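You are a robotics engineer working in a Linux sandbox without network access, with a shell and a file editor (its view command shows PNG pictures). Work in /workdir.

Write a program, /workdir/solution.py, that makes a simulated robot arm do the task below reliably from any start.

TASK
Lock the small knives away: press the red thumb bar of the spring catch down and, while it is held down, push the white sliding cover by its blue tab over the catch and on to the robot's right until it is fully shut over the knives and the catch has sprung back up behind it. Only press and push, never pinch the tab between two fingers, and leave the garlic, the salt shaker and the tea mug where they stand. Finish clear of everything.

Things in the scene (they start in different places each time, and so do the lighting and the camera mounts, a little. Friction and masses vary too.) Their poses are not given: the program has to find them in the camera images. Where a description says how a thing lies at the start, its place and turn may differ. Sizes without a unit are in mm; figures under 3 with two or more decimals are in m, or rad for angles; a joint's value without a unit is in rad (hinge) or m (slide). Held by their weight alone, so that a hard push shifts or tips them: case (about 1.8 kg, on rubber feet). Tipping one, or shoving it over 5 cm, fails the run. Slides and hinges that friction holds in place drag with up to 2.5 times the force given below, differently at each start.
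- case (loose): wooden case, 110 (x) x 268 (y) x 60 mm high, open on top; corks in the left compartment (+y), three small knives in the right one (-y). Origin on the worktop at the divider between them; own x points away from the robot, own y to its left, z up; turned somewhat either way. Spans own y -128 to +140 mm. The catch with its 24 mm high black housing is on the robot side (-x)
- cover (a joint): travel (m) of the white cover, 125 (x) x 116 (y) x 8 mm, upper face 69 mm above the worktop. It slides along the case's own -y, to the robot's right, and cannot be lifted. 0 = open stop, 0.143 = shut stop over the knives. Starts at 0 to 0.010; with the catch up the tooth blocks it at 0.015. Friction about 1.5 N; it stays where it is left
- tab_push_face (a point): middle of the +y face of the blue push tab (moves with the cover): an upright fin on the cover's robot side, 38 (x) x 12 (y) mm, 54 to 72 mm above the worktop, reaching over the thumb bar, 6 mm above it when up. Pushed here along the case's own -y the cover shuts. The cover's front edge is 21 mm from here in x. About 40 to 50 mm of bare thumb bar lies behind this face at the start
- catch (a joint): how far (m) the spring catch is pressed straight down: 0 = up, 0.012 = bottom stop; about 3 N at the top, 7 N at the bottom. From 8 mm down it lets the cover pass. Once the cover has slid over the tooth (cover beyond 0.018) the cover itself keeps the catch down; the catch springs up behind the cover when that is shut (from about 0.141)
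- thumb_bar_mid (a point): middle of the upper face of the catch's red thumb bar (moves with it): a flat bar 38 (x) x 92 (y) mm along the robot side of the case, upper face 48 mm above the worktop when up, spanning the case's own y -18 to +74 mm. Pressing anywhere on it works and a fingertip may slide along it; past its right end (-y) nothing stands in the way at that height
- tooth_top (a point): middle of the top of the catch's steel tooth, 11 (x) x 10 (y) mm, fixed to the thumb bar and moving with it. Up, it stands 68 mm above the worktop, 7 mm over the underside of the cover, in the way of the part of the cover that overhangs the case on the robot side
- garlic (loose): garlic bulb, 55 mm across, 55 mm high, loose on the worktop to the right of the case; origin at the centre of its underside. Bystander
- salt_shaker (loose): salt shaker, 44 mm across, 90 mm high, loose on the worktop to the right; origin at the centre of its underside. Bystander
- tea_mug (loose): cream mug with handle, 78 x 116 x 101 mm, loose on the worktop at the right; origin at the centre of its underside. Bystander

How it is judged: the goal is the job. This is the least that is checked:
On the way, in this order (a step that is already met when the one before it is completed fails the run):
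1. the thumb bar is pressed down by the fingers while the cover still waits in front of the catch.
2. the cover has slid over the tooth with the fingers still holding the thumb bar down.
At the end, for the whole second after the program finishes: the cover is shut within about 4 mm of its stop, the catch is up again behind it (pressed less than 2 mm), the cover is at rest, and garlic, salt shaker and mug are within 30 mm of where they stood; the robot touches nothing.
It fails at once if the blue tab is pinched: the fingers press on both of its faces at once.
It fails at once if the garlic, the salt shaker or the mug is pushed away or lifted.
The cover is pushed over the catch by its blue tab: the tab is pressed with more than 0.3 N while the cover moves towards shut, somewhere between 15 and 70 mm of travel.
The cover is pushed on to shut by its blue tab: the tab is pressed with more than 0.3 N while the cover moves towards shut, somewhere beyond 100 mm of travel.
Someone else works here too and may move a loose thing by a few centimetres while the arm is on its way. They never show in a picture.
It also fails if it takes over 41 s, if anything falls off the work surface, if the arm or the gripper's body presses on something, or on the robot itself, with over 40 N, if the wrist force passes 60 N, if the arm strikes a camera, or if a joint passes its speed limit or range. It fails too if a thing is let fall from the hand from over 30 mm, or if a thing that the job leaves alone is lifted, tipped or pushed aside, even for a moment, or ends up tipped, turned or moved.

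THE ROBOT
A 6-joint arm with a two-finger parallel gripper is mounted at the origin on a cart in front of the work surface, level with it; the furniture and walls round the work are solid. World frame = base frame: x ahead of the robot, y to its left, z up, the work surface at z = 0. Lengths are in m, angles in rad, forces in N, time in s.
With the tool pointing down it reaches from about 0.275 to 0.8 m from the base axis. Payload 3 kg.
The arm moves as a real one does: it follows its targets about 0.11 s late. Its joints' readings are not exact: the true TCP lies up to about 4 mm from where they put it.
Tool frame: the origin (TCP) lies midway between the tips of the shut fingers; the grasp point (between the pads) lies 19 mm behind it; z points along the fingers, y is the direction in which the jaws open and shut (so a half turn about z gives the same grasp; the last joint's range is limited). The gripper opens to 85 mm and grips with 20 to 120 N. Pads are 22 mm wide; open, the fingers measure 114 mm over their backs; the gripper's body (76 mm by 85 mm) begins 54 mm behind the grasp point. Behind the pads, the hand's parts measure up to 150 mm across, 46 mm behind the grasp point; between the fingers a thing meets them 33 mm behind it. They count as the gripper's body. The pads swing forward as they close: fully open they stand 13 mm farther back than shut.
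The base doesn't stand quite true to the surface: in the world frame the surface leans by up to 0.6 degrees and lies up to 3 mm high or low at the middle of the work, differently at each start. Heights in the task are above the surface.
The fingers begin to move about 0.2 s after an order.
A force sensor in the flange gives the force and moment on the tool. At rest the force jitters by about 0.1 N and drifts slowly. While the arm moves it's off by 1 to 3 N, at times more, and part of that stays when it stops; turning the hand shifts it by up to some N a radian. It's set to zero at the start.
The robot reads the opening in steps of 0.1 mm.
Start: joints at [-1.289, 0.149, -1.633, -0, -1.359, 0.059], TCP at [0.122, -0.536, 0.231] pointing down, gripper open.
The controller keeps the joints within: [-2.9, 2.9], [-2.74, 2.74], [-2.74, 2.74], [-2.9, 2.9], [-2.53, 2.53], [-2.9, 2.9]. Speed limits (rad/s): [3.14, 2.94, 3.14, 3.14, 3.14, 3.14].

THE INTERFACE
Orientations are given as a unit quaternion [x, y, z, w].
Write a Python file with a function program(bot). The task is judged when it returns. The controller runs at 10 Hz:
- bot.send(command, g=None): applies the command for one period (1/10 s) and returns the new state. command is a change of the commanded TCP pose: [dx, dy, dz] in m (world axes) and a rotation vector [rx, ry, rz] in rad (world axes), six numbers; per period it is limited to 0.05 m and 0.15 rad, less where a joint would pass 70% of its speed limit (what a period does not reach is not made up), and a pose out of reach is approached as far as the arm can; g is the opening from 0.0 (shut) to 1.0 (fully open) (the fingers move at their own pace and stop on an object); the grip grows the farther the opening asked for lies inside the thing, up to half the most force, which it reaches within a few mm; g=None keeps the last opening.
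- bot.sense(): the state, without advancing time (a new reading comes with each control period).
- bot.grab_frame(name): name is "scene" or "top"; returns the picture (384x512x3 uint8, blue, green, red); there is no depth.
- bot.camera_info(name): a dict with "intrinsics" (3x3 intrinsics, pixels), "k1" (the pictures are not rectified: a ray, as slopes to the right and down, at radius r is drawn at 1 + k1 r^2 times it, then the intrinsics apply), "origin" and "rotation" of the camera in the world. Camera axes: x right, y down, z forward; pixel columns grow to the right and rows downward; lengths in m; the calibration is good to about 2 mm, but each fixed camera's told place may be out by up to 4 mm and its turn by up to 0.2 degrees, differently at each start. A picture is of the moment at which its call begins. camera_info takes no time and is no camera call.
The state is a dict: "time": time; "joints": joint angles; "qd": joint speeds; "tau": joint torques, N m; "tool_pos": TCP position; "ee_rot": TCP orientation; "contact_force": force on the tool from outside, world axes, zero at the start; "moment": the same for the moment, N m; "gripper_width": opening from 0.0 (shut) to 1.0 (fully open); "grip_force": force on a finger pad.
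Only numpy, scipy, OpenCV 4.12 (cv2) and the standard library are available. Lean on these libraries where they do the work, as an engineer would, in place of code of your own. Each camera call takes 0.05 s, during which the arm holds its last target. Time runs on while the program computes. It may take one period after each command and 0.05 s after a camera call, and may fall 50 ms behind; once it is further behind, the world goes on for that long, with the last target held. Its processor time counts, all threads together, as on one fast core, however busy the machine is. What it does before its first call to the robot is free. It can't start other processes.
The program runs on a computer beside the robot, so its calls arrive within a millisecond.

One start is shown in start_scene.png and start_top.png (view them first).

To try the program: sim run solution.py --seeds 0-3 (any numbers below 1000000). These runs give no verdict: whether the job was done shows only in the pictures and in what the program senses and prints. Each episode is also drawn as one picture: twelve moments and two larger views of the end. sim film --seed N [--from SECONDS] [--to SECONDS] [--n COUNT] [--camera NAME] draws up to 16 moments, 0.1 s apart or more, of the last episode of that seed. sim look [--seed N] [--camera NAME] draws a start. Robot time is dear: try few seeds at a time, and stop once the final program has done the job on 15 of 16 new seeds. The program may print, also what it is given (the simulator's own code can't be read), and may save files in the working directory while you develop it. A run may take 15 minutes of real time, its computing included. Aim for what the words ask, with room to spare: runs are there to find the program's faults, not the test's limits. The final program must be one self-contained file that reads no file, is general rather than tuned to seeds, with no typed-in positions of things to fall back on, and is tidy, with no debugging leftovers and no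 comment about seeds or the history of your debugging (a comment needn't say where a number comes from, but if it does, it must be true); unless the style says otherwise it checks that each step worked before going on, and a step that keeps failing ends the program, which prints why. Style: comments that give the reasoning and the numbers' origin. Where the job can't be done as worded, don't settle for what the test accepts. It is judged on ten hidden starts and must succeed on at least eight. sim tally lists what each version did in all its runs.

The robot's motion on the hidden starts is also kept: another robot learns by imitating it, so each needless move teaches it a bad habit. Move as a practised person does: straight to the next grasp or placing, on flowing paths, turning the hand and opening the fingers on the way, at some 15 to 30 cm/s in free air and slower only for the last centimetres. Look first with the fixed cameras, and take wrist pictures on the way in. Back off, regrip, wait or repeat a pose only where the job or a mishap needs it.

View /workdir/start_scene.png

View /workdir/start_top.png

```bash
cd /workdir; ls -la; sim --help; sim run --help; sim look --help; sim film --help; nproc; python3 -V
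```

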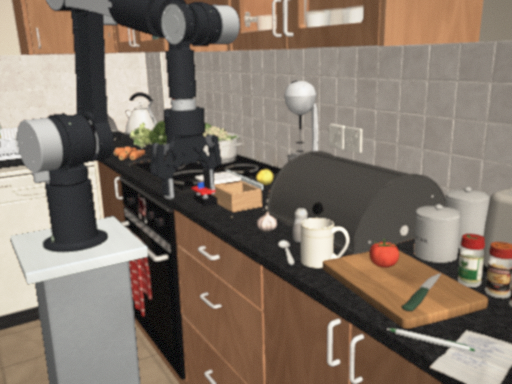

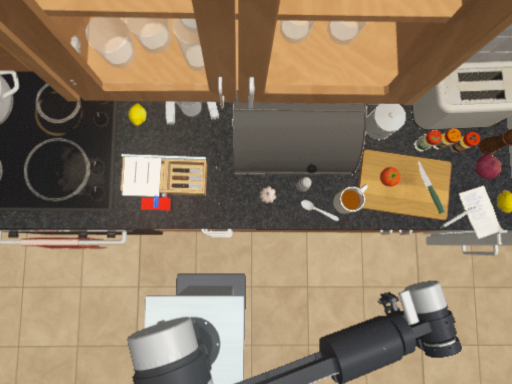

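```text
total 584
drwxr-xr-x  3 agent agent   4096 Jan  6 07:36 .
drwxr-xr-x 23 root  root    4096 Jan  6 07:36 ..
drwxr-xr-x  2 agent agent   4096 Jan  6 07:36 pics
-rw-r--r--  1 agent agent 306803 Jan  1  1970 start_scene.png
-rw-r--r--  1 agent agent 276141 Jan  1  1970 start_top.png
usage: sim [-h] {run,look,film,tally} ...

positional arguments:
  {run,look,film,tally}

options:
  -h, --help            show this help message and exit
usage: sim run [-h] [--seeds SEEDS] [--film] program

positional arguments:
  program

options:
  -h, --help     show this help message and exit
  --seeds SEEDS
  --film
usage: sim look [-h] [--seed SEED] [--camera CAMERA]

options:
  -h, --help       show this help message and exit
  --seed SEED
  --camera CAMERA
usage: sim film [-h] [--seed SEED] [--from START] [--to STOP] [--n N]
                [--camera CAMERA]

options:
  -h, --help       show this help message and exit
  --seed SEED
  --from START
  --to STOP
  --n N
  --camera CAMERA
4
Python 3.13.15
```

```bash
cd /workdir; mkdir -p d; cat > probe.py <<'E'
import numpy as np, cv2, pickle, os, time
def program(bot):
    s=bot.sense()
    out={'s':s}
    for n in('top','scene'):
        out[n]=[bot.grab_frame(n) for _ in range(3)]
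        out[n+'_info']=bot.camera_info(n)
    i=len([f for f in os.listdir('d') if f.startswith('p')])
    pickle.dump(out,open(f'd/p{i}.pkl','wb'))
    print(i,s,out['top_info'],out['scene_info'])
E
sim run probe.py --seeds 0-5; ls d pics
```

```text
seed 0: ran (1.6 s)
  peaks (forces smoothed over 0.04 s; joint_speed as a share of its limit): {'wrist_N': 0.03, 'joint_speed': 0.0}
  printed:
    2 {'time': 0.0, 'joints': array([-1.28910992e+00,  1.49596256e-01, -1.63352333e+00,  8.50256797e-05,
           -1.35950333e+00,  5.88688673e-02]), 'qd': array([ 0.0004656 , -0.00049496, -0.00100219, -0.0012896 , -0.00232337,
           -0.00022855]), 'tau': array([-4.04865885e-02, -2.50926724e+01,  2.02206057e+01, -7.13274425e-01,
            1.60374945e-02,  7.08871185e-03]), 'tool_pos': array([ 0.12149643, -0.53616695,  0.23076537]), 'ee_rot': array([ 7.81332395e-01, -6.24114910e-01, -3.96723999e-04, -3.31203419e-04]), 'contact_force': array([0., 0., 0.]), 'moment': array([-5.11991559e-05, -7.20388480e-04,  4.35770483e-04]), 'grip_force': 0.0, 'gripper_width': 1.0006440281030444} {'intrinsics': array([[409.15816711,   0.        , 248.47584538],
           [  0.        , 409.15816711, 192.7392758 ],
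           [  0.        ,   0.        ,   1.        ]]), 'k1': 0.011725404148804377, 'origin': array([ 0.30850499, -0.14900774,  1.37310203]), 'rotation': array([ 0.70650821, -0.70382479,  0.05105239, -0.05357673])} {'intrinsics': array([[506.28529685,   0.        , 253.30829441],
           [  0.        , 506.28529685, 194.04881954],
           [  0.        ,   0.        ,   1.        ]]), 'k1': 0.0647112846397918, 'origin': array([-0.23625425, -1.42326367,  0.48972552]), 'rotation': array([ 0.7687363 , -0.21850045,  0.14464372, -0.58342115])}
seed 1: ran (1.6 s)
  peaks (forces smoothed over 0.04 s; joint_speed as a share of its limit): {'wrist_N': 0.02, 'joint_speed': 0.0}
  printed:
    1 {'time': 0.0, 'joints': array([-1.28910613e+00,  1.49611475e-01, -1.63354283e+00,  6.78070292e-05,
           -1.35949804e+00,  5.89070364e-02]), 'qd': array([-2.44377990e-04,  3.73880369e-04, -9.55239728e-04, -9.56568215e-06,
            1.95793033e-03,  1.51979873e-03]), 'tau': array([ 2.20156281e-01, -2.52136474e+01,  2.02055849e+01, -6.89511239e-01,
            2.75027827e-02,  1.65276607e-02]), 'tool_pos': array([ 0.12149131, -0.53616106,  0.23074826]), 'ee_rot': array([ 7.81322790e-01, -6.24126923e-01, -4.13604933e-04, -3.32811193e-04]), 'contact_force': array([0., 0., 0.]), 'moment': array([0.00834971, 0.00556615, 0.00314626]), 'grip_force': 0.0, 'gripper_width': 1.0006440281030444} {'intrinsics': array([[409.15816711,   0.        , 248.47584538],
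           [  0.        , 409.15816711, 192.7392758 ],
           [  0.        ,   0.        ,   1.        ]]), 'k1': 0.011725404148804377, 'origin': array([ 0.32184519, -0.15206169,  1.36874883]), 'rotation': array([-0.69924782,  0.71254456, -0.04336052,  0.03811301])} {'intrinsics': array([[506.28529685,   0.        , 253.30829441],
           [  0.        , 506.28529685, 194.04881954],
           [  0.        ,   0.        ,   1.        ]]), 'k1': 0.0647112846397918, 'origin': array([-0.21687799, -1.40244348,  0.50497758]), 'rotation': array([ 0.77421132, -0.21310231,  0.15248817, -0.57613505])}
seed 2: ran (1.6 s)
  peaks (forces smoothed over 0.04 s; joint_speed as a share of its limit): {'wrist_N': 0.03, 'joint_speed': 0.0}
  printed:
    3 {'time': 0.0, 'joints': array([-1.28907346e+00,  1.49609584e-01, -1.63353432e+00,  8.40728623e-05,
           -1.35951506e+00,  5.89188307e-02]), 'qd': array([-0.0006686 , -0.0006328 ,  0.00097422,  0.00077714,  0.00120606,
           -0.0013217 ]), 'tau': array([-1.01182214e-01, -2.51101069e+01,  2.54432809e+01, -7.18560909e-01,
            1.93021107e-02, -1.27433346e-02]), 'tool_pos': array([ 0.12151317, -0.53615387,  0.23075269]), 'ee_rot': array([ 7.81328237e-01, -6.24120100e-01, -4.11727563e-04, -3.41205887e-04]), 'contact_force': array([0., 0., 0.]), 'moment': array([-0.00012818,  0.00121303,  0.00091474]), 'grip_force': 0.0, 'gripper_width': 1.0006440281030444} {'intrinsics': array([[409.15816711,   0.        , 248.47584538],
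           [  0.        , 409.15816711, 192.7392758 ],
           [  0.        ,   0.        ,   1.        ]]), 'k1': 0.011725404148804377, 'origin': array([ 0.29258358, -0.16904793,  1.39307536]), 'rotation': array([-0.69464501,  0.71568152, -0.04716006,  0.05517433])} {'intrinsics': array([[506.28529685,   0.        , 253.30829441],
           [  0.        , 506.28529685, 194.04881954],
           [  0.        ,   0.        ,   1.        ]]), 'k1': 0.0647112846397918, 'origin': array([-0.24124187, -1.4258922 ,  0.49385785]), 'rotation': array([ 0.77377897, -0.20671697,  0.15665476, -0.57792169])}
seed 3: ran (1.6 s)
  peaks (forces smoothed over 0.04 s; joint_speed as a share of its limit): {'wrist_N': 0.02, 'joint_speed': 0.0}
  printed:
    0 {'time': 0.0, 'joints': array([-1.28908153e+00,  1.49610271e-01, -1.63354745e+00,  8.39935936e-05,
           -1.35947787e+00,  5.88995648e-02]), 'qd': array([-0.00093814,  0.00083435,  0.00065982,  0.00086765, -0.00079731,
           -0.00077285]), 'tau': array([-2.63032017e-01, -2.53035072e+01,  2.01800393e+01, -7.12344031e-01,
            1.54341325e-02, -2.53939133e-03]), 'tool_pos': array([ 0.12151055, -0.53616085,  0.23074584]), 'ee_rot': array([ 7.81331739e-01, -6.24115726e-01, -4.02200702e-04, -3.34436136e-04]), 'contact_force': array([0., 0., 0.]), 'moment': array([-0.00657326,  0.00102955,  0.00501097]), 'grip_force': 0.0, 'gripper_width': 1.0006440281030444} {'intrinsics': array([[409.15816711,   0.        , 248.47584538],
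           [  0.        , 409.15816711, 192.7392758 ],
           [  0.        ,   0.        ,   1.        ]]), 'k1': 0.011725404148804377, 'origin': array([ 0.29674714, -0.16392367,  1.38514711]), 'rotation': array([-0.70074449,  0.70992569, -0.04708401,  0.05240015])} {'intrinsics': array([[506.28529685,   0.        , 253.30829441],
           [  0.        , 506.28529685, 194.04881954],
           [  0.        ,   0.        ,   1.        ]]), 'k1': 0.0647112846397918, 'origin': array([-0.2364364 , -1.41264905,  0.49545335]), 'rotation': array([ 0.77598879, -0.19157773,  0.16349282, -0.57828148])}
seed 4: ran (1.6 s)
  peaks (forces smoothed over 0.04 s; joint_speed as a share of its limit): {'wrist_N': 0.02, 'joint_speed': 0.0}
  printed:
    5 {'time': 0.0, 'joints': array([-1.28910096e+00,  1.49613014e-01, -1.63353715e+00,  9.16455334e-05,
           -1.35949439e+00,  5.88984954e-02]), 'qd': array([ 2.14126193e-04,  5.83533710e-04, -4.73644870e-04, -6.37832330e-04,
           -8.25093882e-05,  3.97611172e-04]), 'tau': array([ 1.72346842e-01, -2.52931447e+01,  2.53867179e+01, -6.89553931e-01,
           -1.03226487e-02, -9.66074612e-03]), 'tool_pos': array([ 0.12150212, -0.53616147,  0.23074903]), 'ee_rot': array([ 7.81325508e-01, -6.24123523e-01, -4.03700501e-04, -3.40082350e-04]), 'contact_force': array([0., 0., 0.]), 'moment': array([ 0.00116605, -0.00218089,  0.01020551]), 'grip_force': 0.0, 'gripper_width': 1.0006440281030444} {'intrinsics': array([[409.15816711,   0.        , 248.47584538],
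           [  0.        , 409.15816711, 192.7392758 ],
           [  0.        ,   0.        ,   1.        ]]), 'k1': 0.011725404148804377, 'origin': array([ 0.32001865, -0.15091182,  1.36883212]), 'rotation': array([-0.69441604,  0.71587987, -0.05407939,  0.04876267])} {'intrinsics': array([[506.28529685,   0.        , 253.30829441],
           [  0.        , 506.28529685, 194.04881954],
           [  0.        ,   0.        ,   1.        ]]), 'k1': 0.0647112846397918, 'origin': array([-0.22220164, -1.39821296,  0.52752113]), 'rotation': array([ 0.7813867 , -0.21149659,  0.15365164, -0.56665262])}
seed 5: ran (1.6 s)
  peaks (forces smoothed over 0.04 s; joint_speed as a share of its limit): {'wrist_N': 0.02, 'joint_speed': 0.0}
  printed:
    4 {'time': 0.0, 'joints': array([-1.28908725e+00,  1.49593254e-01, -1.63354250e+00,  6.00277184e-05,
           -1.35949427e+00,  5.88804121e-02]), 'qd': array([ 0.00034839,  0.00174281, -0.00107517, -0.00204258,  0.00058993,
           -0.00017136]), 'tau': array([-8.27372289e-02, -2.50980502e+01,  2.02167983e+01, -7.00687646e-01,
            3.42252932e-03,  8.21426792e-03]), 'tool_pos': array([ 0.12149977, -0.53616171,  0.2307588 ]), 'ee_rot': array([ 7.81337506e-01, -6.24108509e-01, -4.06684707e-04, -3.23268210e-04]), 'contact_force': array([0., 0., 0.]), 'moment': array([-0.00982169, -0.0034544 , -0.00083793]), 'grip_force': 0.0, 'gripper_width': 1.0006440281030444} {'intrinsics': array([[409.15816711,   0.        , 248.47584538],
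           [  0.        , 409.15816711, 192.7392758 ],
           [  0.        ,   0.        ,   1.        ]]), 'k1': 0.011725404148804377, 'origin': array([ 0.28501219, -0.16538345,  1.3948047 ]), 'rotation': array([-0.69806992,  0.71173395, -0.05321871,  0.05745382])} {'intrinsics': array([[506.28529685,   0.        , 253.30829441],
           [  0.        , 506.28529685, 194.04881954],
           [  0.        ,   0.        ,   1.        ]]), 'k1': 0.0647112846397918, 'origin': array([-0.23219317, -1.3979726 ,  0.48590177]), 'rotation': array([ 0.76490779, -0.21751354,  0.15451495, -0.58628411])}
6 run
d:
p0.pkl
p1.pkl
p2.pkl
p3.pkl
p4.pkl
p5.pkl

pics:
```

```bash
cd /workdir; cat > v.py <<'E'
import pickle,cv2,numpy as np
from scipy.spatial.transform import Rotation as R
def proj(info,P):
    c=R.from_quat(info['rotation']).inv().apply(np.atleast_2d(P)-info['origin']);u=c[:,:2]/c[:,2:]
    u=u*(1+info['k1']*(u**2).sum(1,keepdims=True));K=info['intrinsics'];return u*K[0,0]+K[:2,2]
rows=[];r2=[]
for i in range(6):
    d=pickle.load(open(f'd/p{i}.pkl','rb'))
    im=d['top'][0]; print(np.abs(im.astype(int)-d['top'][1]).mean())
    m=(im[...,0].astype(int)-im[...,2]>60); ys,xs=np.nonzero(m); cx,cy=int(np.median(xs)),int(np.median(ys)); print(cx,cy,len(xs))
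    rows.append(cv2.resize(im[cy-65:cy+25,cx-50:cx+70],None,fx=6,fy=6,interpolation=cv2.INTER_NEAREST))
    im=d['scene'][0]
    r2.append(cv2.resize(im[140:230,160:280],None,fx=6,fy=6,interpolation=cv2.INTER_CUBIC))
for n,r in(('t',rows),('s',r2)):
    cv2.imwrite(f'pics/{n}.png',np.vstack([np.hstack(r[i:i+2]) for i in(0,2,4)]))
E
python3 v.py; sim look --seed 0; sim look --seed 0 --camera xx
```

View /workdir/pics/t.png

View /workdir/pics/s.png

```text
1.2021755642361112
176 210 37
1.1953904893663194
160 211 40
1.1943884955512152
170 192 39
1.2210235595703125
176 211 35
1.205503675672743
158 202 42
1.2276543511284723
162 203 41
picture: /workdir/pics/look_1.png
refused: cameras: scene, top
```

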